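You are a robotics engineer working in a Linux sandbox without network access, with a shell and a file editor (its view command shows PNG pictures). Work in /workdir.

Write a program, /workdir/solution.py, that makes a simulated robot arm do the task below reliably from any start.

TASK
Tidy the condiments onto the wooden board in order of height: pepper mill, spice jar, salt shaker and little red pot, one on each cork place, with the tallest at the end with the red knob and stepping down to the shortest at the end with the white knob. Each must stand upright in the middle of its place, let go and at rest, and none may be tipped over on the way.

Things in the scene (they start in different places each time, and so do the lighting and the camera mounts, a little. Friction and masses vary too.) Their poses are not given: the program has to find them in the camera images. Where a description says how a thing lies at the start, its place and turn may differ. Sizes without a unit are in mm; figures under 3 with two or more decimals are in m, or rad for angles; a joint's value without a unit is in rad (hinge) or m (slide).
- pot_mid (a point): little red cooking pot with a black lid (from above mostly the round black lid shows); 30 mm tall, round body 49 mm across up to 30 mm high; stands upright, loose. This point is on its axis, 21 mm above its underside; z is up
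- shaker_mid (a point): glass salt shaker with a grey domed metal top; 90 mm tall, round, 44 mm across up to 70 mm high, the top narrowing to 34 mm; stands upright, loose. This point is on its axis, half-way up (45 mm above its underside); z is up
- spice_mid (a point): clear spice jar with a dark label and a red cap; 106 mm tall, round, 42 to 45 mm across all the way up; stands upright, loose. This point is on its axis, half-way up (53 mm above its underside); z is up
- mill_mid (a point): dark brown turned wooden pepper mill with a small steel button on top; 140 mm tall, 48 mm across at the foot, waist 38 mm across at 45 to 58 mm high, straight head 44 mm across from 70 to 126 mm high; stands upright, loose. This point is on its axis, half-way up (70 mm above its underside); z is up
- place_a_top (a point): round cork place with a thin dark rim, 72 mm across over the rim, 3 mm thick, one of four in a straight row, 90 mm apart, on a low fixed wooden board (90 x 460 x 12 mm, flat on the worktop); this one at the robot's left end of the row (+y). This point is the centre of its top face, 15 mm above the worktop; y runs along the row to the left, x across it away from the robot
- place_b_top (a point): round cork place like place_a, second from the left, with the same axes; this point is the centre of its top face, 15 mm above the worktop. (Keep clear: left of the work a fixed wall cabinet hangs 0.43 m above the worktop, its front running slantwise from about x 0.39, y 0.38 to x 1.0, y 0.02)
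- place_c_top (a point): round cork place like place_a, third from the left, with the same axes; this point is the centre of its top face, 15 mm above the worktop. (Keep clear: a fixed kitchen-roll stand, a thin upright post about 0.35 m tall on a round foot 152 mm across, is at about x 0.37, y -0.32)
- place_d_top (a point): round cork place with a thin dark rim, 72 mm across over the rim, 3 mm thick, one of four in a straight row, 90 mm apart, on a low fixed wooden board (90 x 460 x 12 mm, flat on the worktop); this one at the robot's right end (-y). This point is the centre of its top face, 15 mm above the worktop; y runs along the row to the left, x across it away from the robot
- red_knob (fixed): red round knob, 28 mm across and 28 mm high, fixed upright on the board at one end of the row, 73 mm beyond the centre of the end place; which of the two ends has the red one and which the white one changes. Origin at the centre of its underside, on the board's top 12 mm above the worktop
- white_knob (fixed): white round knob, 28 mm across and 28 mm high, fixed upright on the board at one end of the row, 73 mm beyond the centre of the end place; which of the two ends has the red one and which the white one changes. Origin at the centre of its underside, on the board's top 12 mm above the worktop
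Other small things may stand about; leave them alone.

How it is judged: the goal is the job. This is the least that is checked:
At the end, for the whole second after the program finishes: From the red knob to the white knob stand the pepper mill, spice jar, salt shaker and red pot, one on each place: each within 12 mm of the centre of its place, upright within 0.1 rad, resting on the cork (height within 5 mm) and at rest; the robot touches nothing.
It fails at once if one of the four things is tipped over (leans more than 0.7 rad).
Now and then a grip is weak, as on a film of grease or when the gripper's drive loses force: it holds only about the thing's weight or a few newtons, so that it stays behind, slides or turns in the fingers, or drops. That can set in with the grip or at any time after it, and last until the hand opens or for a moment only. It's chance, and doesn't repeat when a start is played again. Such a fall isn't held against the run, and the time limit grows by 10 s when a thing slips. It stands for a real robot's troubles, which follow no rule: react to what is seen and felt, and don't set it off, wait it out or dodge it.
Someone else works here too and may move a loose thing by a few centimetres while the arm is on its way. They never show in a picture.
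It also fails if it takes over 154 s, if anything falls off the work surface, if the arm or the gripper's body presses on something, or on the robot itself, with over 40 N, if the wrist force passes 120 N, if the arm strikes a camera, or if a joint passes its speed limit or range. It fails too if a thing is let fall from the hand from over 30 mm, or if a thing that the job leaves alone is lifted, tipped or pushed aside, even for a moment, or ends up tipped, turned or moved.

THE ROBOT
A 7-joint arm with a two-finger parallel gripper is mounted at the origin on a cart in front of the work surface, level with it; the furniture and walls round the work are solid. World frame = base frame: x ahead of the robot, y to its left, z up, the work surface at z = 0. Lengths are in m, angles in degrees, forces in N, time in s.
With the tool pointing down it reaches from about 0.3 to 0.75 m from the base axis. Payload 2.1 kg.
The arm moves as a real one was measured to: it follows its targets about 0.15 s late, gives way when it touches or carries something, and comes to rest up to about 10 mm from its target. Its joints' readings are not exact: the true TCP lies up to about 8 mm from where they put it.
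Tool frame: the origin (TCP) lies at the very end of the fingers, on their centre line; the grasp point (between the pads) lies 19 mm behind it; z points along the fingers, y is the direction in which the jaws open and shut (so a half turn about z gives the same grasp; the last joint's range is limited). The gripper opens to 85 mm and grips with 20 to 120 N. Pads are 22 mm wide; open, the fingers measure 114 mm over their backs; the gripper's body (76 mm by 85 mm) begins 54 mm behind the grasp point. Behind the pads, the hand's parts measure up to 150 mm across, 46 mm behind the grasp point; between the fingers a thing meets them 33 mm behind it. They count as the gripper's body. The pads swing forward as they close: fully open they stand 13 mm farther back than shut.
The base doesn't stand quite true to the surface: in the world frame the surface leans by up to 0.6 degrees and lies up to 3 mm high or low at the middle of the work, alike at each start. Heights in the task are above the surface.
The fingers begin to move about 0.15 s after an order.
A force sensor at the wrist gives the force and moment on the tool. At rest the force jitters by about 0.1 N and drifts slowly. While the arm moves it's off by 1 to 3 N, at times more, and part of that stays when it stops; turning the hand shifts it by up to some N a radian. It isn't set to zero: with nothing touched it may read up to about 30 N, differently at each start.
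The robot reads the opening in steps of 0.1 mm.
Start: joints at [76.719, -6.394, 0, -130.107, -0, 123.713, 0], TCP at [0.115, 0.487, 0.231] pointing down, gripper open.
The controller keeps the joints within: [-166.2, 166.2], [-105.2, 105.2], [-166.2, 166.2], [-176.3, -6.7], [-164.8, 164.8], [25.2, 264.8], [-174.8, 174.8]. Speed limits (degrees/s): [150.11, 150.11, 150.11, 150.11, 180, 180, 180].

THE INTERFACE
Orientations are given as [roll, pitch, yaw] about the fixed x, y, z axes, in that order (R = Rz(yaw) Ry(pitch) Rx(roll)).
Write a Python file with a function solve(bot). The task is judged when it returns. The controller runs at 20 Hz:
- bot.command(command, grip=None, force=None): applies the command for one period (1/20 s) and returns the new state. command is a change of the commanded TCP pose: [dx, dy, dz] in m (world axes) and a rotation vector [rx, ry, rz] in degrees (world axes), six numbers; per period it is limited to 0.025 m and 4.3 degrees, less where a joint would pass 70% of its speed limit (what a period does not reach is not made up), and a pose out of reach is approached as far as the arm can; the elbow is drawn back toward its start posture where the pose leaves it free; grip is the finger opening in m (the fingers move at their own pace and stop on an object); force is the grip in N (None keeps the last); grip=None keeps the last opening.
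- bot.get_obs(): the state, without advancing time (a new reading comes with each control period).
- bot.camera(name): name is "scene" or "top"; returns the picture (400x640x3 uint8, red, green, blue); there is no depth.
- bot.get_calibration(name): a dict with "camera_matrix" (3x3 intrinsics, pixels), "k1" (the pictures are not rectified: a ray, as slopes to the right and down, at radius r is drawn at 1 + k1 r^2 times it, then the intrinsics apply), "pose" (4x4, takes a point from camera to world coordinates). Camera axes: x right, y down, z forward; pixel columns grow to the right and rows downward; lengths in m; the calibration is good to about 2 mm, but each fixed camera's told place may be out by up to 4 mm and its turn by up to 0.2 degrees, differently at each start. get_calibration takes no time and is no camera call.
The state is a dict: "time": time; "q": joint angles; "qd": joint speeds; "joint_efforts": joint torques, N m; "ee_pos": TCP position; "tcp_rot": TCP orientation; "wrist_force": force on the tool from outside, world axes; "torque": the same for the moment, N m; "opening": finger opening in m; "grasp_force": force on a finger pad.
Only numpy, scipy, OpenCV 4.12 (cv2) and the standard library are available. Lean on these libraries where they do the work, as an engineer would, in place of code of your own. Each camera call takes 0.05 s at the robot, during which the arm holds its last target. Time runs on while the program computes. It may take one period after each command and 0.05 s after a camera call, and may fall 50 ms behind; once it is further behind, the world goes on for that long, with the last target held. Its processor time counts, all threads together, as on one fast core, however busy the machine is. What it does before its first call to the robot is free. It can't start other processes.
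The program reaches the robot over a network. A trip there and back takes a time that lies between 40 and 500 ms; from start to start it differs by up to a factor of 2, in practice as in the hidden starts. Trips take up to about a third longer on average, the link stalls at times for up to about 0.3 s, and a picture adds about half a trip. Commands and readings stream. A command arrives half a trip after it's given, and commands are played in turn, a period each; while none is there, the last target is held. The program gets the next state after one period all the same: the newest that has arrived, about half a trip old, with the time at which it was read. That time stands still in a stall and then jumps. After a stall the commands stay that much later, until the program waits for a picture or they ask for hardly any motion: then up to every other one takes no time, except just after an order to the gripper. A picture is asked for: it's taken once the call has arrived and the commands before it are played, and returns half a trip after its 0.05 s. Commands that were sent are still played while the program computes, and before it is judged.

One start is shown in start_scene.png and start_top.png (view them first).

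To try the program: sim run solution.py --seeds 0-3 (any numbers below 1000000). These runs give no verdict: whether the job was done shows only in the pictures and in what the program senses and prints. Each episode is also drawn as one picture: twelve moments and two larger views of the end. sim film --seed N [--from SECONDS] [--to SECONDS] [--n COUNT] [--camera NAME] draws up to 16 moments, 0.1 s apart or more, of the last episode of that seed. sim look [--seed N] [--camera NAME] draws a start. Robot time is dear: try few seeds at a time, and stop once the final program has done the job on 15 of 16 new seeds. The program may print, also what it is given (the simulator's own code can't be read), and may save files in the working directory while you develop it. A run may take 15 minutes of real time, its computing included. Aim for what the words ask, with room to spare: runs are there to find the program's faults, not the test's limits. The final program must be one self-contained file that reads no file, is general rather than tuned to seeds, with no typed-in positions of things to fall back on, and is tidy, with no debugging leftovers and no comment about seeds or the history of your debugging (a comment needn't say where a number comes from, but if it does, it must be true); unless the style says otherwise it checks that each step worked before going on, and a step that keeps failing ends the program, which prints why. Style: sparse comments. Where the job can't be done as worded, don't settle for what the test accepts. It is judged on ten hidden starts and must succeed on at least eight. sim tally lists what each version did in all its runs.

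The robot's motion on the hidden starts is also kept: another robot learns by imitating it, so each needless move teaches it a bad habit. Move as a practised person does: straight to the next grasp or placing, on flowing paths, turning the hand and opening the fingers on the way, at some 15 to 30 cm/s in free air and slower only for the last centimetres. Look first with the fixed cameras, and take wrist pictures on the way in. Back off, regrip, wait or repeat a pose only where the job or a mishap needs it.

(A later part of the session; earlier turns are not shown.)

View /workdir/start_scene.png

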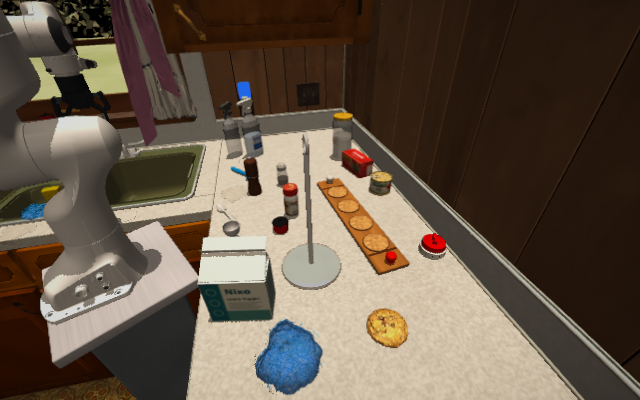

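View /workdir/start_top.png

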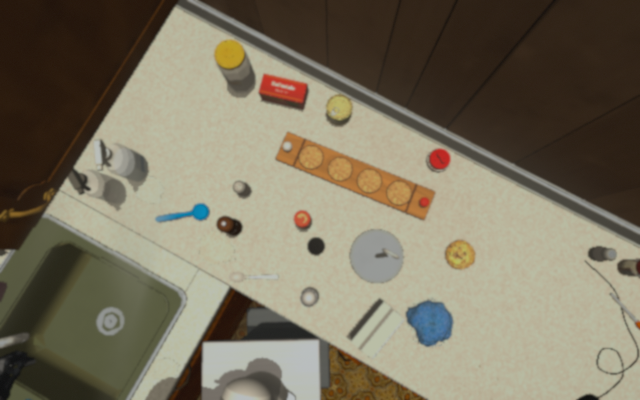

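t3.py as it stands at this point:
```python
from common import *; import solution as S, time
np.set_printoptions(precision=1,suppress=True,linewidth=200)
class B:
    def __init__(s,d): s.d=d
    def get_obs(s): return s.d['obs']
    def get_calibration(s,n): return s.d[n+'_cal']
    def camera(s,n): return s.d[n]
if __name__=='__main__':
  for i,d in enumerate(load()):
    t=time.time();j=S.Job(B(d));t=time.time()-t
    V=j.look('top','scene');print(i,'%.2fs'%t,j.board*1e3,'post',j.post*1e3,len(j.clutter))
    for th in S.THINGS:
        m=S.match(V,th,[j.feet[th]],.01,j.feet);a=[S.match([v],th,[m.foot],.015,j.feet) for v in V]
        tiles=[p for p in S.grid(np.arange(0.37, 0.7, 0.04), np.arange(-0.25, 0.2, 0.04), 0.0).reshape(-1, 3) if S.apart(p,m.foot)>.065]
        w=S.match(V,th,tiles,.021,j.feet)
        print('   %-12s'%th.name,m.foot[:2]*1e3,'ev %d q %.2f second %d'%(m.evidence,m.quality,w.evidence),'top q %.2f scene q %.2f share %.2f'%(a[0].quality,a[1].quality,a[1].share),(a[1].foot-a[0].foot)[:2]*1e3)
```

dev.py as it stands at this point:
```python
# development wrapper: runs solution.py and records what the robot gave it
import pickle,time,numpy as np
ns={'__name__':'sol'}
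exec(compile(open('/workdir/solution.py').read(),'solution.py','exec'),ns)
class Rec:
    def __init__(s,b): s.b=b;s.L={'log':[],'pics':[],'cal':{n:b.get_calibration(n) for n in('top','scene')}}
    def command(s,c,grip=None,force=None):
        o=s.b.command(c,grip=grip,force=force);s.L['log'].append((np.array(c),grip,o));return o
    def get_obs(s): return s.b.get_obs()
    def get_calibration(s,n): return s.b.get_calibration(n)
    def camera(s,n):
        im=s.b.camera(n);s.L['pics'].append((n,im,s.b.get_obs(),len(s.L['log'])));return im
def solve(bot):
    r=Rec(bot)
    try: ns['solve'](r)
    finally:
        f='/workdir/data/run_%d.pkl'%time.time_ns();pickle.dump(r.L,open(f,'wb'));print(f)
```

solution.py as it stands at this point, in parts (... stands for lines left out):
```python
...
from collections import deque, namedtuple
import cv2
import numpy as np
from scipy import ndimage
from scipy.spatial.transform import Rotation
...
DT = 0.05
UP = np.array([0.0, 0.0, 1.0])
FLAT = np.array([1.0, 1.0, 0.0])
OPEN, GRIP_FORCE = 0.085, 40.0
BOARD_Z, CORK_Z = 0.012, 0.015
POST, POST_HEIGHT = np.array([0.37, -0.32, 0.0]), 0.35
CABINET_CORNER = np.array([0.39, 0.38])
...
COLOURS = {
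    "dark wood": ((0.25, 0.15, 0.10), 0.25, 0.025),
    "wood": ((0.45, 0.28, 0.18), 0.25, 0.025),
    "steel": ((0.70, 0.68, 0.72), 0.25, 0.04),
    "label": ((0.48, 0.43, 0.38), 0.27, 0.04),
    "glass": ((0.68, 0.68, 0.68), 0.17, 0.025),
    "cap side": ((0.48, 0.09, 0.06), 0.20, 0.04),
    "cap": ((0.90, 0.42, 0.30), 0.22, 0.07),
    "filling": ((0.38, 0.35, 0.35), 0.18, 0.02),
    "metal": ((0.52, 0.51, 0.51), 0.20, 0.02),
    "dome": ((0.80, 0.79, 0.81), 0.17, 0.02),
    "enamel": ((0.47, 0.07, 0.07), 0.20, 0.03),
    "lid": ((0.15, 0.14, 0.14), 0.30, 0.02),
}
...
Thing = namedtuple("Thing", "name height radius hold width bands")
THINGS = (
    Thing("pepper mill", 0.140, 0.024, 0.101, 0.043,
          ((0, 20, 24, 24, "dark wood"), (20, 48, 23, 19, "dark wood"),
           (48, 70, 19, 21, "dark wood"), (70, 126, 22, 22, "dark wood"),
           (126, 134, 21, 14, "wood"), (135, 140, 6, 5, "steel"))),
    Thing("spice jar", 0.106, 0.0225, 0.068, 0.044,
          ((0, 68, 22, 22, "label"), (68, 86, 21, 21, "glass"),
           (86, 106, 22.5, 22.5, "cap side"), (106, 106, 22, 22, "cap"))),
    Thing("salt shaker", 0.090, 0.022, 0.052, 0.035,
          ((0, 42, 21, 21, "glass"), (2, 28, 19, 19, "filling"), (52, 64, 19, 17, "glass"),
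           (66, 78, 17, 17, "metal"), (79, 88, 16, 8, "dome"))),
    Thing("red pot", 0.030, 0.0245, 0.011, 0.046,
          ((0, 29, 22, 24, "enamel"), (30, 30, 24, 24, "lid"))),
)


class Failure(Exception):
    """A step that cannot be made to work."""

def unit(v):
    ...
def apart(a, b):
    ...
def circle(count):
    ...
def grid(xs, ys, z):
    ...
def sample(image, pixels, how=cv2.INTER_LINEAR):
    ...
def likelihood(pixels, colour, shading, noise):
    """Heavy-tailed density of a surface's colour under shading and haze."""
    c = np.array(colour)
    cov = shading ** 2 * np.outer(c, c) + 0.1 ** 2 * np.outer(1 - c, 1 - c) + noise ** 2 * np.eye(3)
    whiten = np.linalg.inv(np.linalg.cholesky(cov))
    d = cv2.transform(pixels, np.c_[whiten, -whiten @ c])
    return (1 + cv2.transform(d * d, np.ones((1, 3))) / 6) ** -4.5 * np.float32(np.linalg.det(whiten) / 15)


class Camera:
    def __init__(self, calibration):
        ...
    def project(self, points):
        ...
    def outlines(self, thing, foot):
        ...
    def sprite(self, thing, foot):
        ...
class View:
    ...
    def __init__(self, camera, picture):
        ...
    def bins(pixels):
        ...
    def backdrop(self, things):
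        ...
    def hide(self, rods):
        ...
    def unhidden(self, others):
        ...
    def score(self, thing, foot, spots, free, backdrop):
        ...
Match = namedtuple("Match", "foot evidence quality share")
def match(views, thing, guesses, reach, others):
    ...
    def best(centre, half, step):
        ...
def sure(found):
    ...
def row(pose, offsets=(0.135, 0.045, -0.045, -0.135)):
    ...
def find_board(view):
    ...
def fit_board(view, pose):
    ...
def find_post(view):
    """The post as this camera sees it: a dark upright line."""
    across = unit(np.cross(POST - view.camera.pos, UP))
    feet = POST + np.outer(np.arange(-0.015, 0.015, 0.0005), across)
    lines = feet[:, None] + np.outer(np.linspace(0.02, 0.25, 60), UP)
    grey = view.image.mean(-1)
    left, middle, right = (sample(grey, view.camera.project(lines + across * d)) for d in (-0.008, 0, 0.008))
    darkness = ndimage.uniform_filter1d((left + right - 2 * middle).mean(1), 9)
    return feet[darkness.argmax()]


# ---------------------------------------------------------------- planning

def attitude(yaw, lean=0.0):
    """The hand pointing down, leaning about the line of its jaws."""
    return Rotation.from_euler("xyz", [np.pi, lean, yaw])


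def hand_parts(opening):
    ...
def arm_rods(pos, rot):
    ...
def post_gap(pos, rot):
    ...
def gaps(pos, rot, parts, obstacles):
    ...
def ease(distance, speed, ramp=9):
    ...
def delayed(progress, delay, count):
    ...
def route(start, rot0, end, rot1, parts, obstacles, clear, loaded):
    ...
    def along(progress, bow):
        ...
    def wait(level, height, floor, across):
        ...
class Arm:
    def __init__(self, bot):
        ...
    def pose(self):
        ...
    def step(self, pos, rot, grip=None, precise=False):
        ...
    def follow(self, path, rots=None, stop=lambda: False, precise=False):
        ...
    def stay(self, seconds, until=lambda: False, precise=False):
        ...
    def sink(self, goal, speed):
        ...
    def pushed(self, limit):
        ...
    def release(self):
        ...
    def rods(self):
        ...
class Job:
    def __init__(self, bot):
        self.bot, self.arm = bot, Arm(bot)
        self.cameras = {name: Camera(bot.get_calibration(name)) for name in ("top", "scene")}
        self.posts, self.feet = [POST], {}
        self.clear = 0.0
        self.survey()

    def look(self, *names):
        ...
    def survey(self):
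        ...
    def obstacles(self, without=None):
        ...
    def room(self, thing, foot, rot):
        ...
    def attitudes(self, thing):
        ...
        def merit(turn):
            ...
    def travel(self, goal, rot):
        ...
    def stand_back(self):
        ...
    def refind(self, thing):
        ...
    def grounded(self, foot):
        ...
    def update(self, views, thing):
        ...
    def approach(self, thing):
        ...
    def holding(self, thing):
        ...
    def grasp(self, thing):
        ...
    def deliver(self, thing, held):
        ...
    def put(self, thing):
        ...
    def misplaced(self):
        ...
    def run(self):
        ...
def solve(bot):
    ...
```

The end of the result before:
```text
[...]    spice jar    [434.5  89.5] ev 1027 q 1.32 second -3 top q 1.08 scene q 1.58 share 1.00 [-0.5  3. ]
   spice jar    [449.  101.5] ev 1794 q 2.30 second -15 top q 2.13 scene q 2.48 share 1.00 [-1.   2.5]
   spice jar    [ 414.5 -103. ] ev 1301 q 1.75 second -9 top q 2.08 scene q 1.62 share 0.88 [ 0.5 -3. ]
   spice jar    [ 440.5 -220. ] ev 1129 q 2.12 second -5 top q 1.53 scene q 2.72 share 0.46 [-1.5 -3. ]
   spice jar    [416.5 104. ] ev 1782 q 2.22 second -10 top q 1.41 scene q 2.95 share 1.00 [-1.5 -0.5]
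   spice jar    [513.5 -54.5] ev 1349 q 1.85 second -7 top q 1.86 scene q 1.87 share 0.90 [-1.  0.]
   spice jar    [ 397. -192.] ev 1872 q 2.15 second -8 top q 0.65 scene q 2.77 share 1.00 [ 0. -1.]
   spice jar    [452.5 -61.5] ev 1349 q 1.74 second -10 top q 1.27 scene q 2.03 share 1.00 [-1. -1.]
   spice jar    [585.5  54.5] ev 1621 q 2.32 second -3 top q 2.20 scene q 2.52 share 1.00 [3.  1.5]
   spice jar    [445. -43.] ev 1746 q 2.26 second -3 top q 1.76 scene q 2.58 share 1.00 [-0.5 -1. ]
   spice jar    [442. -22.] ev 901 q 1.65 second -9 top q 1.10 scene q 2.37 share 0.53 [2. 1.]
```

```bash
cd /workdir; python3 - <<'E'
s=open('solution.py').read()
s=s.replace('''    c = np.array(colour)
    cov = shading ** 2 * np.outer(c, c) + 0.1 ** 2 * np.outer(1 - c, 1 - c) + noise ** 2 * np.eye(3)
''','''    haze = 0.7 - np.array(colour)
    c = colour + 0.1 * haze
    cov = shading ** 2 * np.outer(c, c) + 0.17 ** 2 * np.outer(haze, haze) + noise ** 2 * np.eye(3)
''')
a=s.index('    grey = view.image.mean(-1)\n    left');b=s.index('# ---------------------------------------------------------------- planning')
s=s[:a]+'''    grey = sample(view.image.mean(-1), view.camera.project(lines))
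    edges = np.median(np.abs(np.gradient(grey, axis=0)), axis=1)
    return feet[11 + (edges[:-22] * edges[22:]).argmax()]


'''+s[b:]
s=s.replace('np.arange(-0.015, 0.015, 0.0005), across','np.arange(-0.02, 0.02, 0.0005), across').replace("a dark upright line","two upright edges 11 mm apart").replace("self.posts, self.feet = [POST], {}","self.feet = {}")
open('solution.py','w').write(s)
E
python3 t3.py > o.txt; grep post o.txt; grep -v post o.txt | sort -s -k1,2 | cut -c1-110
cat > t4.py <<'E'
from t3 import *
# offline look at planned routes
for i,d in enumerate(load()):
    j=S.Job(B(d));pos,rot=j.arm.pos,j.arm.rot;clear=0;out='';tt=0
    for th in S.THINGS:
        t=time.time();r0,r1=j.attitudes(th);f=j.feet[th]
        p,r=S.route(pos,rot,f+S.UP*(th.height+.015),r0,S.hand_parts(S.OPEN),j.obstacles(),clear,False);tt=max(tt,time.time()-t)
        held=r0.inv().apply(-S.UP*th.hold);parts=np.vstack([S.hand_parts(th.width),np.r_[held,th.radius]])
        p2,r2=S.route(f+S.UP*th.hold,r0,j.places[th]-r1.apply(held)+S.UP*.016,r1,parts,j.obstacles(th),th.height+.005,True)
        v=max(np.linalg.norm(np.diff(x,axis=0),axis=1).max()*20 for x in(p,p2))
        out+=' | %.1f %.1f z%3d turn%3d ln%2d rm%3d pg%3d v%.2f'%(len(p)/20,len(p2)/20,(p2[:,2].max()-th.hold)*1e3,np.degrees((r0*r1.inv()).magnitude()),np.degrees(np.arccos(-r1.apply(S.UP)[2]*.99999)),j.room(th,f,r0)*1e3,min(S.post_gap(p,r),S.post_gap(p2,r2))*1e3,v)
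        j.feet[th]=j.places[th];pos=j.places[th]+S.UP*th.hold;rot=r1;clear=th.height+.02
    print(i,out,'%.3f'%tt)
E
python3 t4.py
```

```text
0 0.56s [ 591.  -248.7 -433.8] post [ 371.9 -321.6    0. ] 449
1 0.61s [ 571.2 -297.4 -591. ] post [ 373.5 -322.8    0. ] 442
2 0.62s [ 618.6 -213.1 -410.3] post [ 374.3 -323.4    0. ] 455
3 0.61s [ 581.4 -217.1 -339.4] post [ 374.7 -323.8    0. ] 447
4 0.68s [ 580.3 -299.3 -497.6] post [ 371.2 -320.9    0. ] 458
5 0.69s [ 614.1 -271.8 -406.9] post [ 374.3 -323.5    0. ] 445
6 0.68s [ 625.6 -246.2 -376.2] post [ 373.4 -322.9    0. ] 452
7 0.68s [ 613.3 -210.3 -370.3] post [ 373.4 -322.9    0. ] 442
8 0.68s [ 567.9 -260.8 -399.9] post [ 373.4 -323.     0. ] 460
9 0.69s [ 599.5 -263.  -448.8] post [ 372.3 -322.     0. ] 505
10 0.69s [ 644.2 -220.1 -294.6] post [ 373.  -322.6    0. ] 450
11 0.63s [ 598.6 -252.6 -389.5] post [ 371.9 -321.7    0. ] 447
12 0.64s [ 579.3 -187.3 -348. ] post [ 373.1 -322.5    0. ] 447
13 0.62s [ 597.7 -189.3 -315.2] post [ 373.1 -322.5    0. ] 445
14 0.53s [ 575.1 -218.4 -244.5] post [ 370.4 -320.3    0. ] 454
15 0.62s [ 592.3 -260.6 -580.9] post [ 373.  -322.6    0. ] 442
16 0.61s [ 577.9 -318.7 -545.1] post [ 372.  -321.6    0. ] 514
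17 0.60s [ 602.  -247.  -479.5] post [ 374.3 -323.4    0. ] 454
18 0.61s [ 642.7 -184.1 -277.7] post [ 373.1 -322.5    0. ] 454
19 0.62s [ 593.4 -280.6 -531.7] post [ 372.4 -321.8    0. ] 452
   pepper mill  [463.  25.] ev 3514 q 3.86 second -219 top q 3.54 scene q 4.10 share 0.98 [1. 0.]
   pepper mill  [494.  -18.5] ev 3273 q 3.78 second -218 top q 3.20 scene q 4.19 share 1.00 [2. 2.]
   pepper mill  [ 478.5 -129.5] ev 3100 q 3.82 second -266 top q 3.38 scene q 4.09 share 0.84 [0.5 2. ]
   pepper mill  [ 395.5 -185.5] ev 2811 q 3.99 second -86 top q 3.31 scene q 4.42 share 0.63 [ 0.5 -2. ]
   pepper mill  [586.   14.5] ev 3347 q 3.97 second -152 top q 3.72 scene q 4.30 share 0.96 [-1.   3.5]
   pepper mill  [ 473.  -128.5] ev 3377 q 3.66 second -248 top q 2.35 scene q 4.37 share 1.00 [1.  0.5]
   pepper mill  [596.5 -13. ] ev 3185 q 3.81 second -232 top q 3.59 scene q 4.00 share 0.96 [0. 0.]
   pepper mill  [550.5 -56. ] ev 3185 q 3.65 second -270 top q 3.44 scene q 3.79 share 1.00 [2.  1.5]
   pepper mill  [434.5 -52.5] ev 3391 q 3.76 second -227 top q 2.98 scene q 4.22 share 1.00 [-2.5 -1.5]
   pepper mill  [614.   54.5] ev 2866 q 3.43 second -268 top q 2.62 scene q 4.28 share 1.00 [2.5 5.5]
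   pepper mill  [ 383.5 -176.5] ev 3169 q 3.75 second -197 top q 3.20 scene q 4.00 share 0.76 [-2.  -0.5]
   pepper mill  [ 459.5 -187.5] ev 3265 q 3.95 second -246 top q 3.17 scene q 4.45 share 0.80 [-0.5 -1.5]
   pepper mill  [413.  121.5] ev 2489 q 2.70 second -74 top q 3.31 scene q 2.19 share 1.00 [ 0.5 -0.5]
   pepper mill  [547.5 -18. ] ev 3094 q 3.52 second -248 top q 2.66 scene q 4.17 share 1.00 [1. 2.]
   pepper mill  [ 432. -102.] ev 3604 q 3.94 second -231 top q 3.50 scene q 4.19 share 0.92 [-1.5 -1. ]
   pepper mill  [553.  -14.5] ev 2807 q 3.19 second -256 top q 2.31 scene q 3.96 share 1.00 [3.  2.5]
   pepper mill  [422.  107.5] ev 3262 q 3.52 second -237 top q 2.48 scene q 4.41 share 1.00 [-1.   1.5]
   pepper mill  [472.5 -26. ] ev 3191 q 3.76 second -224 top q 3.52 scene q 3.99 share 0.98 [ 1.5 -1.5]
   pepper mill  [539.5 -25.5] ev 3420 q 3.97 second -240 top q 3.58 scene q 4.28 share 1.00 [1.  1.5]
   pepper mill  [472.5  59.5] ev 1924 q 2.91 second -158 top q 2.27 scene q 3.94 share 0.55 [ 0.5 -2.5]
   red pot      [ 488.  -168.5] ev 1683 q 4.72 second -3 top q 5.26 scene q 3.78 share 0.50 [2.  0.5]
   red pot      [ 394.5 -187.5] ev 2297 q 4.65 second -1 top q 5.39 scene q 4.17 share 1.00 [2. 3.]
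   red pot      [602.5   6. ] ev 1383 q 4.80 second 3 top q 4.91 scene q 4.65 share 0.28 [2.  7.5]
   red pot      [457.   65.5] ev 1939 q 4.67 second 0 top q 5.28 scene q 3.74 share 1.00 [0.5 1. ]
   red pot      [460.   34.5] ev 2151 q 4.93 second 0 top q 5.39 scene q 4.50 share 1.00 [-1.  4.]
   red pot      [516.5  41. ] ev 1722 q 4.28 second -1 top q 4.18 scene q 4.79 share 0.96 [3. 5.]
   red pot      [442.5 -69. ] ev 1642 q 5.01 second 0 top q 5.31 scene q 4.22 share 0.43 [-1.5  0. ]
   red pot      [470.5 -61.5] ev 1335 q 5.39 second -1 top q 5.40 scene q 3.55 share 0.00 [ 8.5 14.5]
   red pot      [409.5 107.5] ev 2118 q 4.88 second -1 top q 5.11 scene q 4.60 share 1.00 [-0.5  2. ]
   red pot      [432.5 -53.5] ev 1784 q 4.01 second -1 top q 4.19 scene q 4.04 share 1.00 [1.5 5. ]
   red pot      [472.5 -59. ] ev 1335 q 5.19 second -3 top q 5.46 scene q 2.76 share 0.10 [1.5 5. ]
   red pot      [500.5 -33.5] ev 1747 q 4.67 second 1 top q 5.15 scene q 3.89 share 0.72 [3.  3.5]
   red pot      [541.5  33.5] ev 1500 q 3.73 second 0 top q 5.01 scene q 1.79 share 1.00 [1.5 2. ]
   red pot      [ 410. -136.] ev 2127 q 4.38 second 1 top q 4.59 scene q 4.23 share 1.00 [1. 2.]
   red pot      [470.  72.] ev 1897 q 4.43 second 3 top q 5.00 scene q 3.97 share 1.00 [1.5 5.5]
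   red pot      [422.5 -50. ] ev 1853 q 4.05 second -2 top q 4.11 scene q 4.23 share 1.00 [3.  3.5]
   red pot      [562.   13.5] ev 1590 q 3.90 second -4 top q 4.23 scene q 3.79 share 1.00 [3.5 5.5]
   red pot      [426.5  87.5] ev 1871 q 4.52 second 1 top q 5.30 scene q 3.85 share 1.00 [4.5 5.5]
   red pot      [ 466.5 -171.5] ev 2059 q 4.90 second 0 top q 4.97 scene q 4.83 share 0.82 [1. 2.]
   red pot      [ 436.  -176.5] ev 2101 q 4.46 second 0 top q 4.69 scene q 4.28 share 1.00 [1.5 1. ]
   salt shaker  [585.  53.] ev 1516 q 2.99 second 55 top q 3.06 scene q 2.93 share 1.00 [ 0. -1.]
   salt shaker  [607.   31.5] ev 1183 q 2.44 second 79 top q 2.35 scene q 2.60 share 1.00 [2.5 4.5]
   salt shaker  [427.5  98.5] ev 1662 q 3.12 second 160 top q 2.93 scene q 3.37 share 1.00 [0.5 4.5]
   salt shaker  [577.5  48. ] ev 1650 q 3.77 second 2 top q 3.84 scene q 3.70 share 0.80 [-0.5  0.5]
   salt shaker  [494. -59.] ev 1484 q 3.23 second 61 top q 2.44 scene q 3.98 share 0.78 [-1.   0.5]
   salt shaker  [435.5 -20.5] ev 1909 q 3.58 second 29 top q 2.92 scene q 4.09 share 0.97 [1.5 0.5]
   salt shaker  [ 419.5 -136.5] ev 1374 q 2.98 second 24 top q 2.01 scene q 3.79 share 0.69 [-3.  -3.5]
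   salt shaker  [454.5  31. ] ev 2030 q 3.80 second 27 top q 3.79 scene q 3.84 share 1.00 [ 0.5 -1.5]
   salt shaker  [ 445.  -184.5] ev 1551 q 2.74 second 16 top q 1.16 scene q 3.69 share 1.00 [-3.   2.5]
   salt shaker  [ 463.5 -210.5] ev 1172 q 3.13 second 23 top q 3.66 scene q 2.58 share 0.47 [-1.5 -1. ]
   salt shaker  [581.5 -28.5] ev 1798 q 3.53 second 133 top q 3.37 scene q 3.74 share 1.00 [0.5 3. ]
   salt shaker  [408.5 123.5] ev 1525 q 2.80 second 430 top q 2.89 scene q 2.78 share 1.00 [ 1.5 -2. ]
   salt shaker  [ 495.5 -106. ] ev 1566 q 3.49 second 80 top q 3.50 scene q 3.59 share 0.74 [-2.  -2.5]
   salt shaker  [424.5   2.5] ev 2082 q 3.78 second 34 top q 3.22 scene q 4.19 share 1.00 [-1.  -0.5]
   salt shaker  [ 426.5 -179. ] ev 1416 q 2.49 second 182 top q 2.22 scene q 2.66 share 0.91 [-1.  0.]
   salt shaker  [428.  110.5] ev 1853 q 3.37 second 70 top q 2.82 scene q 4.01 share 1.00 [2.5 0.5]
   salt shaker  [ 453.5 -156.5] ev 1768 q 3.13 second 117 top q 2.92 scene q 3.27 share 1.00 [0.5 1. ]
   salt shaker  [ 408.5 -161. ] ev 1843 q 3.37 second 42 top q 2.66 scene q 3.79 share 0.97 [ 1.5 -0.5]
   salt shaker  [429.   96.5] ev 1769 q 3.36 second 59 top q 3.18 scene q 3.52 share 1.00 [-0.5  0. ]
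   salt shaker  [548. -42.] ev 1831 q 3.69 second 7 top q 3.58 scene q 3.87 share 0.98 [-0.5 -2. ]
   spice jar    [ 431.5 -118. ] ev 1649 q 2.03 second -11 top q 2.12 scene q 2.01 share 0.98 [-1.5 -1.5]
   spice jar    [434.5  57.5] ev 1720 q 2.26 second -8 top q 2.39 scene q 2.17 share 1.00 [1.5 1. ]
   spice jar    [ 383.5 -174.5] ev 1977 q 2.32 second -7 top q 2.21 scene q 2.37 share 1.00 [-0.5  0. ]
   spice jar    [ 463.5 -103.5] ev 944 q 2.09 second -11 top q 1.98 scene q 2.24 share 0.37 [ 1. -1.]
   spice jar    [ 391.5 -177.5] ev 2082 q 2.61 second -6 top q 1.92 scene q 2.94 share 0.92 [-1.  -1.5]
   spice jar    [439.5 117. ] ev 1848 q 2.38 second -4 top q 2.15 scene q 2.60 share 1.00 [2. 1.]
   spice jar    [432.5 105.5] ev 1846 q 2.35 second 0 top q 2.20 scene q 2.56 share 1.00 [-3.5 -0.5]
   spice jar    [ 410.  -148.5] ev 1400 q 2.25 second -2 top q 2.01 scene q 2.44 share 0.64 [ 1.5 -0.5]
   spice jar    [593.  46.] ev 1768 q 2.48 second -9 top q 2.27 scene q 2.72 share 1.00 [-0.5  1. ]
   spice jar    [434.  88.] ev 1389 q 1.79 second -2 top q 1.70 scene q 1.93 share 1.00 [-0.5  4. ]
   spice jar    [449. 102.] ev 1869 q 2.39 second -15 top q 2.42 scene q 2.46 share 1.00 [-1.  3.]
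   spice jar    [ 414.5 -103. ] ev 1453 q 1.95 second 2 top q 2.41 scene q 1.73 share 0.89 [ 0.5 -2.5]
   spice jar    [ 441.  -219.5] ev 1171 q 2.30 second -6 top q 1.78 scene q 2.82 share 0.43 [-0.5 -3. ]
   spice jar    [416.5 104. ] ev 2015 q 2.51 second -9 top q 1.99 scene q 2.98 share 1.00 [-1.   0.5]
   spice jar    [513.5 -54.5] ev 1584 q 2.17 second -1 top q 2.17 scene q 2.18 share 0.90 [-1.   0.5]
   spice jar    [ 397.  -191.5] ev 1998 q 2.29 second -8 top q 1.26 scene q 2.73 share 1.00 [ 0.  -1.5]
   spice jar    [452.5 -62. ] ev 1466 q 1.89 second -8 top q 1.86 scene q 1.91 share 1.00 [-0.5 -0.5]
   spice jar    [585.  54.] ev 1673 q 2.40 second -8 top q 2.43 scene q 2.44 share 1.00 [3.5 2. ]
   spice jar    [445. -43.] ev 1953 q 2.52 second -5 top q 2.08 scene q 2.81 share 1.00 [-0.5 -0.5]
   spice jar    [441.5 -22.5] ev 1116 q 2.02 second -4 top q 1.74 scene q 2.38 share 0.55 [1.5 0.5]
0  | 2.8 2.2 z 52 turn  0 ln 8 rm 63 pg 67 v0.28 | 1.9 1.6 z 53 turn  0 ln 0 rm 51 pg 60 v0.26 | 2.1 1.8 z 51 turn  0 ln 0 rm 47 pg 79 v0.26 | 1.4 1.4 z 51 turn  0 ln 0 rm 19 pg119 v0.26 0.023
1  | 3.0 1.6 z 50 turn 15 ln 0 rm 26 pg193 v0.28 | 2.0 2.1 z 51 turn  0 ln 0 rm 83 pg113 v0.27 | 1.9 2.4 z 51 turn  0 ln 0 rm 76 pg 40 v0.29 | 1.6 1.8 z128 turn  0 ln15 rm 89 pg 42 v0.34 0.022
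2  | 3.2 1.6 z 51 turn  0 ln 0 rm 44 pg 74 v0.28 | 1.8 1.6 z 51 turn  0 ln 0 rm106 pg 55 v0.26 | 2.2 2.0 z 51 turn  0 ln 0 rm 56 pg117 v0.26 | 2.0 1.9 z 51 turn 75 ln 0 rm 28 pg180 v0.21 0.021
3  | 3.3 1.8 z 50 turn  0 ln 0 rm 58 pg 73 v0.29 | 1.5 1.4 z 51 turn  0 ln 0 rm 57 pg157 v0.25 | 1.6 2.2 z 51 turn  0 ln 0 rm 32 pg 89 v0.29 | 2.0 2.4 z127 turn  0 ln 8 rm 56 pg 54 v0.34 0.021
4  | 3.1 2.4 z 50 turn  0 ln 8 rm 80 pg 57 v0.29 | 1.9 1.6 z 51 turn  0 ln 0 rm 91 pg 44 v0.27 | 1.9 1.6 z 51 turn  0 ln 0 rm 34 pg 54 v0.27 | 2.0 1.8 z 51 turn  0 ln 0 rm 71 pg115 v0.27 0.022
5  | 3.2 1.8 z 50 turn  0 ln 0 rm 54 pg 66 v0.28 | 2.8 2.5 z 53 turn  0 ln 0 rm 51 pg 66 v0.27 | 2.0 1.9 z 51 turn  0 ln 0 rm 50 pg 93 v0.27 | 1.9 1.6 z 63 turn  0 ln 0 rm 60 pg147 v0.28 0.021
6  | 3.2 2.1 z 50 turn  0 ln 0 rm 74 pg 82 v0.28 | 2.6 2.3 z 53 turn  0 ln 0 rm 57 pg 77 v0.27 | 1.7 1.6 z 51 turn  0 ln 0 rm 45 pg100 v0.27 | 1.7 1.6 z 51 turn  0 ln 0 rm114 pg161 v0.27 0.022
7  | 3.1 1.8 z 50 turn  0 ln 0 rm 51 pg 74 v0.28 | 1.8 1.6 z 51 turn  0 ln 0 rm 66 pg 67 v0.27 | 2.0 1.8 z 53 turn  0 ln 0 rm 42 pg115 v0.27 | 1.6 1.4 z 51 turn  0 ln 0 rm 64 pg180 v0.26 0.021
8  | 2.9 2.2 z 50 turn  0 ln15 rm 59 pg 80 v0.29 | 2.4 2.0 z 51 turn  0 ln 0 rm 57 pg 59 v0.27 | 1.4 1.4 z 51 turn  0 ln 0 rm 41 pg 57 v0.26 | 2.2 1.9 z 63 turn  0 ln 0 rm 50 pg124 v0.28 0.022
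9  | 3.0 2.4 z 50 turn  0 ln 0 rm 86 pg 54 v0.29 | 2.5 2.3 z 53 turn  0 ln 0 rm 66 pg 47 v0.27 | 1.4 1.4 z 51 turn  0 ln 0 rm 41 pg 76 v0.26 | 1.8 1.6 z 51 turn  0 ln 0 rm118 pg145 v0.27 0.022
10  | 3.3 1.9 z 50 turn  0 ln 0 rm100 pg 80 v0.28 | 1.9 2.1 z 53 turn  0 ln 0 rm 57 pg177 v0.27 | 1.6 1.8 z 51 turn  0 ln 0 rm 23 pg123 v0.27 | 1.8 1.9 z 51 turn  0 ln 0 rm 87 pg 44 v0.30 0.013
11  | 3.4 1.6 z 50 turn  0 ln 0 rm 28 pg 58 v0.28 | 1.9 1.7 z 50 turn  0 ln 0 rm 58 pg 51 v0.27 | 2.5 2.2 z 53 turn  0 ln 0 rm 41 pg 85 v0.27 | 1.6 1.4 z 51 turn  0 ln 0 rm 51 pg149 v0.27 0.013
12  | 2.4 1.8 z 52 turn  0 ln 0 rm 84 pg259 v0.28 | 1.8 1.4 z 50 turn  0 ln 0 rm 57 pg 58 v0.26 | 1.4 1.4 z 51 turn 30 ln 0 rm 21 pg101 v0.24 | 1.9 2.2 z 51 turn 44 ln 8 rm 27 pg 57 v0.30 0.018
13  | 3.0 1.9 z 50 turn  0 ln 0 rm 43 pg 70 v0.28 | 2.4 2.2 z 51 turn  0 ln 0 rm 48 pg 64 v0.27 | 1.9 1.6 z 51 turn  0 ln 0 rm 84 pg116 v0.27 | 1.6 1.6 z 51 turn  0 ln 0 rm 73 pg125 v0.28 0.016
14  | 3.0 1.8 z129 turn  0 ln 0 rm 31 pg164 v0.31 | 1.6 1.5 z 51 turn 44 ln 0 rm 22 pg153 v0.20 | 1.4 1.4 z 51 turn  0 ln 0 rm 45 pg 80 v0.27 | 2.0 2.4 z 73 turn  0 ln 8 rm 54 pg 37 v0.34 0.018
15  | 3.0 2.1 z 50 turn  0 ln 8 rm 82 pg 57 v0.28 | 1.6 1.5 z 51 turn  0 ln 0 rm 91 pg 42 v0.27 | 2.4 2.2 z 51 turn  0 ln 0 rm 50 pg 72 v0.26 | 1.8 1.6 z 51 turn  0 ln 0 rm134 pg143 v0.27 0.022
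16  | 2.4 3.0 z 52 turn  0 ln 8 rm 85 pg 58 v0.28 | 2.2 2.2 z 51 turn  0 ln 0 rm 39 pg 50 v0.29 | 1.6 1.5 z 51 turn  0 ln 0 rm 81 pg 48 v0.26 | 1.9 1.6 z 63 turn  0 ln 0 rm 82 pg106 v0.28 0.022
17  | 2.9 1.6 z 50 turn  0 ln 0 rm 72 pg227 v0.28 | 1.6 1.9 z 51 turn  0 ln 0 rm 57 pg158 v0.28 | 1.6 1.6 z 51 turn  0 ln 0 rm 90 pg 75 v0.27 | 2.2 2.5 z 51 turn  0 ln 8 rm 56 pg 37 v0.31 0.022
18  | 3.0 1.9 z 50 turn  0 ln 0 rm 19 pg112 v0.28 | 2.0 1.8 z 53 turn  0 ln 0 rm 75 pg107 v0.26 | 2.2 2.0 z 51 turn  0 ln 0 rm 49 pg153 v0.26 | 1.5 1.7 z 51 turn  0 ln 0 rm 49 pg109 v0.29 0.021
19  | 2.6 2.8 z129 turn  0 ln 8 rm 41 pg 62 v0.32 | 2.2 1.9 z 53 turn  0 ln 0 rm 29 pg 55 v0.27 | 1.9 1.6 z 51 turn  0 ln 0 rm 51 pg 68 v0.26 | 1.6 1.6 z 51 turn  0 ln 0 rm 63 pg 94 v0.26 0.022
```

```bash
cd /workdir; sed -i 's/((0, 29, 22, 24, "enamel"), (30, 30, 24, 24, "lid"))/((3, 30, 21, 24, "enamel"), (31, 31, 24, 24, "lid"))/' solution.py; sim run dev.py --seeds 0-3
```

```text
seed 0: ran (35.26 s, 0.4 s of it while the program computed)
  peaks (forces smoothed over 0.04 s; joint_speed as a share of its limit): {'wrist_N': 10.74, 'joint_speed': 0.4}
  printed:
      update pepper mill [(array([2., 3., 0.]), 2097, np.float32(4.11), np.float32(0.85)), (array([2., 3., 0.]), 2097, np.float32(4.11), np.float32(0.85))]
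      update spice jar [(array([1., 1., 0.]), 936, np.float32(1.54), np.float32(1.0)), (array([1., 1., 0.]), 936, np.float32(1.54), np.float32(1.0))]
      update red pot [(array([0., 4., 0.]), 189, np.float32(4.91), np.float32(0.28)), (array([3., 4., 0.]), 188, np.float32(4.74), np.float32(0.29))]
      inhand pepper mill [-3.  4.  0.] (np.float32(1732.5958), np.float32(2.90069), np.float32(0.7955444))
      touch True [-0.4  3.6  1.5] 0.042959000000000004
      update spice jar [(array([0., 1., 0.]), 1031, np.float32(1.7), np.float32(1.0)), (array([0., 1., 0.]), 1031, np.float32(1.7), np.float32(1.0))]
      inhand spice jar [-10.  -1.   0.] (np.float32(736.14343), np.float32(1.9349682), np.float32(0.72215855))
      touch True [-1.7  2.   2.7] 0.043624
      update salt shaker [(array([2., 4., 0.]), 570, np.float32(2.03), np.float32(1.0)), (array([2., 5., 0.]), 573, np.float32(2.06), np.float32(1.0))]
      update red pot [(array([2., 4., 0.]), 566, np.float32(4.44), np.float32(0.92)), (array([3., 5., 0.]), 559, np.float32(4.45), np.float32(0.92))]
      inhand salt shaker [0.5 3.5 0. ] (np.float32(572.6749), np.float32(2.8501415), np.float32(0.65276295))
      touch True [-1.   0.8  1.9] 0.033782
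      update red pot [(array([1., 4., 0.]), 525, np.float32(4.42), np.float32(0.86)), (array([2., 5., 0.]), 525, np.float32(4.45), np.float32(0.86))]
      inhand red pot [-5.  3.  0.] (np.float32(405.32043), np.float32(4.5458446), np.float32(0.610182))
      touch True [-2.6 -0.2  1. ] 0.045885
      final pepper mill [4.5 4.  0. ] (np.float32(1351.044), np.float32(3.4747956), np.float32(1.0))
      final spice jar [2.5 1.5 0. ] (np.float32(864.26013), np.float32(2.5861533), np.float32(1.0))
      final salt shaker [-1.  1.  0.] (np.float32(512.6901), np.float32(2.1564252), np.float32(1.0))
      final red pot [ 1. -1.  0.] (np.float32(1077.9978), np.float32(4.433924), np.float32(1.0))
    all four stand on their places
    /workdir/data/run_1799216319248326465.pkl
seed 1: ran (32.17 s, 0.52 s of it while the program computed)
  peaks (forces smoothed over 0.04 s; joint_speed as a share of its limit): {'wrist_N': 8.05, 'joint_speed': 0.37}
  printed:
      update pepper mill [(array([1., 2., 0.]), 2175, np.float32(4.1), np.float32(0.99)), (array([0., 1., 0.]), 2186, np.float32(4.14), np.float32(0.99))]
      update spice jar [(array([-1., -1.,  0.]), 974, np.float32(1.8), np.float32(0.99)), (array([-0., -1.,  0.]), 974, np.float32(1.8), np.float32(0.99))]
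      update salt shaker [(array([1., 0., 0.]), 490, np.float32(1.94), np.float32(1.0)), (array([2., 1., 0.]), 490, np.float32(1.94), np.float32(1.0))]
      update red pot [(array([ 1., -1.,  0.]), 413, np.float32(3.86), np.float32(0.49)), (array([ 1., -1.,  0.]), 413, np.float32(3.86), np.float32(0.49))]
      inhand pepper mill [-2. 10.  0.] (np.float32(1691.5347), np.float32(2.3577514), np.float32(0.8396583))
      touch True [-0.3  3.8  0.7] 0.042959000000000004
      update spice jar [(array([-1., -1.,  0.]), 906, np.float32(1.65), np.float32(1.0)), (array([-1., -1.,  0.]), 906, np.float32(1.65), np.float32(1.0))]
      update red pot [(array([ 1., -1.,  0.]), 420, np.float32(3.92), np.float32(0.49)), (array([ 1., -1.,  0.]), 420, np.float32(3.92), np.float32(0.49))]
      inhand spice jar [-11.   4.   0.] (np.float32(619.7687), np.float32(1.5202053), np.float32(0.6797624))
      touch True [-3.2  1.7  0.8] 0.043757000000000004
      update salt shaker [(array([1., 1., 0.]), 455, np.float32(1.81), np.float32(1.0)), (array([1., 2., 0.]), 455, np.float32(1.81), np.float32(1.0))]
      inhand salt shaker [0.5 8.5 0. ] (np.float32(452.87875), np.float32(1.9123938), np.float32(0.6894105))
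      touch True [-3.   2.  -0.9] 0.034314000000000004
      update red pot [(array([0., 1., 0.]), 347, np.float32(3.2), np.float32(0.5)), (array([0., 1., 0.]), 347, np.float32(3.2), np.float32(0.5))]
      inhand red pot [-12.5  -3.    0. ] (np.float32(363.1302), np.float32(3.185121), np.float32(0.69570273))
      touch True [-2.6  2.   2.4] 0.045486000000000006
      final pepper mill [5.5 1.5 0. ] (np.float32(1287.5886), np.float32(3.3335629), np.float32(1.0))
      final spice jar [0.5 2.  0. ] (np.float32(836.9581), np.float32(2.5492728), np.float32(1.0))
      final salt shaker [-2.  -1.5  0. ] (np.float32(498.56958), np.float32(2.1352017), np.float32(1.0))
      final red pot [-1.  2.  0.] (np.float32(987.82355), np.float32(4.0453486), np.float32(1.0))
    all four stand on their places
    /workdir/data/run_1799216316105644423.pkl
seed 2: ran (36.96 s, 0.42 s of it while the program computed)
  peaks (forces smoothed over 0.04 s; joint_speed as a share of its limit): {'wrist_N': 9.71, 'joint_speed': 0.4}; upsets: ['mill was moved 19 mm at 3.7 s']
  printed:
      update pepper mill [(array([ 7., -7.,  0.]), 136, np.float32(0.27), np.float32(1.0)), (array([18., -7.,  0.]), 560, np.float32(1.12), np.float32(0.99))]
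      update spice jar [(array([1., 0., 0.]), 768, np.float32(1.8), np.float32(1.0)), (array([1., 1., 0.]), 768, np.float32(1.8), np.float32(1.0))]
      update salt shaker [(array([2., 5., 0.]), 439, np.float32(1.9), np.float32(0.96)), (array([2., 6., 0.]), 438, np.float32(1.9), np.float32(0.96))]
      update red pot [(array([1., 2., 0.]), 1085, np.float32(4.45), np.float32(1.0)), (array([1., 2., 0.]), 1074, np.float32(4.44), np.float32(1.0))]
    the pepper mill was moved
      update pepper mill [(array([ 0., -1.,  0.]), 2029, np.float32(4.05), np.float32(0.99)), (array([ 0., -0.,  0.]), 2029, np.float32(4.05), np.float32(0.99))]
      update spice jar [(array([1., 0., 0.]), 725, np.float32(1.71), np.float32(1.0)), (array([1., 1., 0.]), 725, np.float32(1.71), np.float32(1.0))]
      update salt shaker [(array([2., 5., 0.]), 446, np.float32(1.93), np.float32(0.96)), (array([2., 6., 0.]), 444, np.float32(1.93), np.float32(0.96))]
      inhand pepper mill [-3.5  4.5  0. ] (np.float32(1837.5122), np.float32(4.004531), np.float32(0.85022956))
      touch True [-1.5  2.6  2. ] 0.042959000000000004
      update spice jar [(array([1., 0., 0.]), 806, np.float32(1.9), np.float32(1.0)), (array([1., 1., 0.]), 806, np.float32(1.9), np.float32(1.0))]
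      update salt shaker [(array([2., 4., 0.]), 453, np.float32(1.88), np.float32(1.0)), (array([3., 5., 0.]), 454, np.float32(1.9), np.float32(1.0))]
      inhand spice jar [-4.  6.  0.] (np.float32(440.41467), np.float32(1.6122717), np.float32(0.5198174))
      touch True [-1.7  2.6  1. ] 0.043757000000000004
      update salt shaker [(array([2., 4., 0.]), 426, np.float32(1.77), np.float32(1.0)), (array([3., 5., 0.]), 428, np.float32(1.79), np.float32(1.0))]
      inhand salt shaker [ 4.5 11.   0. ] (np.float32(682.64014), np.float32(2.6602705), np.float32(0.61407244))
      touch True [-3.   4.3 -2.4] 0.034314000000000004
      update red pot [(array([0., 1., 0.]), 781, np.float32(3.2), np.float32(1.0)), (array([0., 1., 0.]), 781, np.float32(3.2), np.float32(1.0))]
      inhand red pot [-9.   5.5  0. ] (np.float32(886.8301), np.float32(3.2994492), np.float32(0.8509102))
      touch True [-4.3  1.7  2. ] 0.045752
      final pepper mill [1.5 1.5 0. ] (np.float32(1263.6115), np.float32(3.2767882), np.float32(1.0))
      final spice jar [2. 3. 0.] (np.float32(864.27905), np.float32(2.6747515), np.float32(1.0))
      final salt shaker [-1.5 -1.   0. ] (np.float32(293.9034), np.float32(1.302619), np.float32(1.0))
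      final red pot [ 4.5 -1.5  0. ] (np.float32(1080.7216), np.float32(4.461183), np.float32(1.0))
    all four stand on their places
    /workdir/data/run_1799216333192881993.pkl
seed 3: ran (39.32 s, 0.44 s of it while the program computed)
  peaks (forces smoothed over 0.04 s; joint_speed as a share of its limit): {'wrist_N': 8.44, 'joint_speed': 0.4}; upsets: ['mill was moved 25 mm at 3.2 s']
  printed:
      update pepper mill [(array([-7.,  7.,  0.]), -19, np.float32(-0.04), np.float32(0.74)), (array([-13.,  21.,   0.]), 268, np.float32(0.42), np.float32(0.9))]
      update pepper mill [(array([ 1., -1.,  0.]), 2680, np.float32(4.24), np.float32(0.89)), (array([ 1., -0.,  0.]), 2680, np.float32(4.24), np.float32(0.89))]
      update spice jar [(array([0., 0., 0.]), 687, np.float32(1.88), np.float32(0.74)), (array([0., 1., 0.]), 687, np.float32(1.88), np.float32(0.74))]
      inhand pepper mill [-5.5  1.   0. ] (np.float32(1540.292), np.float32(3.6838763), np.float32(0.8434033))
      touch True [-1.3  0.9  3.7] 0.042959000000000004
      update spice jar [(array([1., 0., 0.]), 749, np.float32(1.71), np.float32(0.89)), (array([1., 1., 0.]), 749, np.float32(1.71), np.float32(0.89))]
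      update salt shaker [(array([1., 2., 0.]), 149, np.float32(1.76), np.float32(0.35)), (array([1., 3., 0.]), 149, np.float32(1.76), np.float32(0.35))]
      update red pot [(array([-1., -2.,  0.]), 584, np.float32(3.76), np.float32(1.0)), (array([-1., -1.,  0.]), 584, np.float32(3.76), np.float32(1.0))]
      inhand spice jar [-7.  2.  0.] (np.float32(402.31174), np.float32(1.324225), np.float32(0.63951415))
      touch True [-2.4  0.5  1.3] 0.043757000000000004
      update salt shaker [(array([2., 3., 0.]), 254, np.float32(1.04), np.float32(1.0)), (array([2., 3., 0.]), 257, np.float32(1.06), np.float32(1.0))]
      update red pot [(array([0., 0., 0.]), 643, np.float32(4.14), np.float32(1.0)), (array([0., 1., 0.]), 643, np.float32(4.14), np.float32(1.0))]
      inhand salt shaker [-1.5  9.   0. ] (np.float32(367.16287), np.float32(1.3993678), np.float32(0.7035433))
      touch True [-3.1  3.5 -1.2] 0.033782
      update red pot [(array([-1., -2.,  0.]), 572, np.float32(3.69), np.float32(1.0)), (array([ 0., -1.,  0.]), 574, np.float32(3.69), np.float32(1.0))]
      inhand red pot [-5.  6.  0.] (np.float32(609.59357), np.float32(3.472894), np.float32(0.6502579))
      touch True [-3.3  3.5  0.3] 0.045486000000000006
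      final pepper mill [4. 1. 0.] (np.float32(1470.1584), np.float32(3.8185933), np.float32(1.0))
      final spice jar [1.5 1.5 0. ] (np.float32(793.3509), np.float32(2.5076282), np.float32(1.0))
      final salt shaker [-1.5 -1.   0. ] (np.float32(385.55054), np.float32(1.7564945), np.float32(1.0))
      final red pot [4.5 4.5 0. ] (np.float32(1034.7938), np.float32(4.3376217), np.float32(1.0))
    all four stand on their places
    /workdir/data/run_1799216330792182816.pkl
seed 0 drawn, picture: /workdir/pics/film_27_0.png
seed 1 drawn, picture: /workdir/pics/film_27_1.png
seed 2 drawn, picture: /workdir/pics/film_27_2.png
seed 3 drawn, picture: /workdir/pics/film_27_3.png
4 run
```

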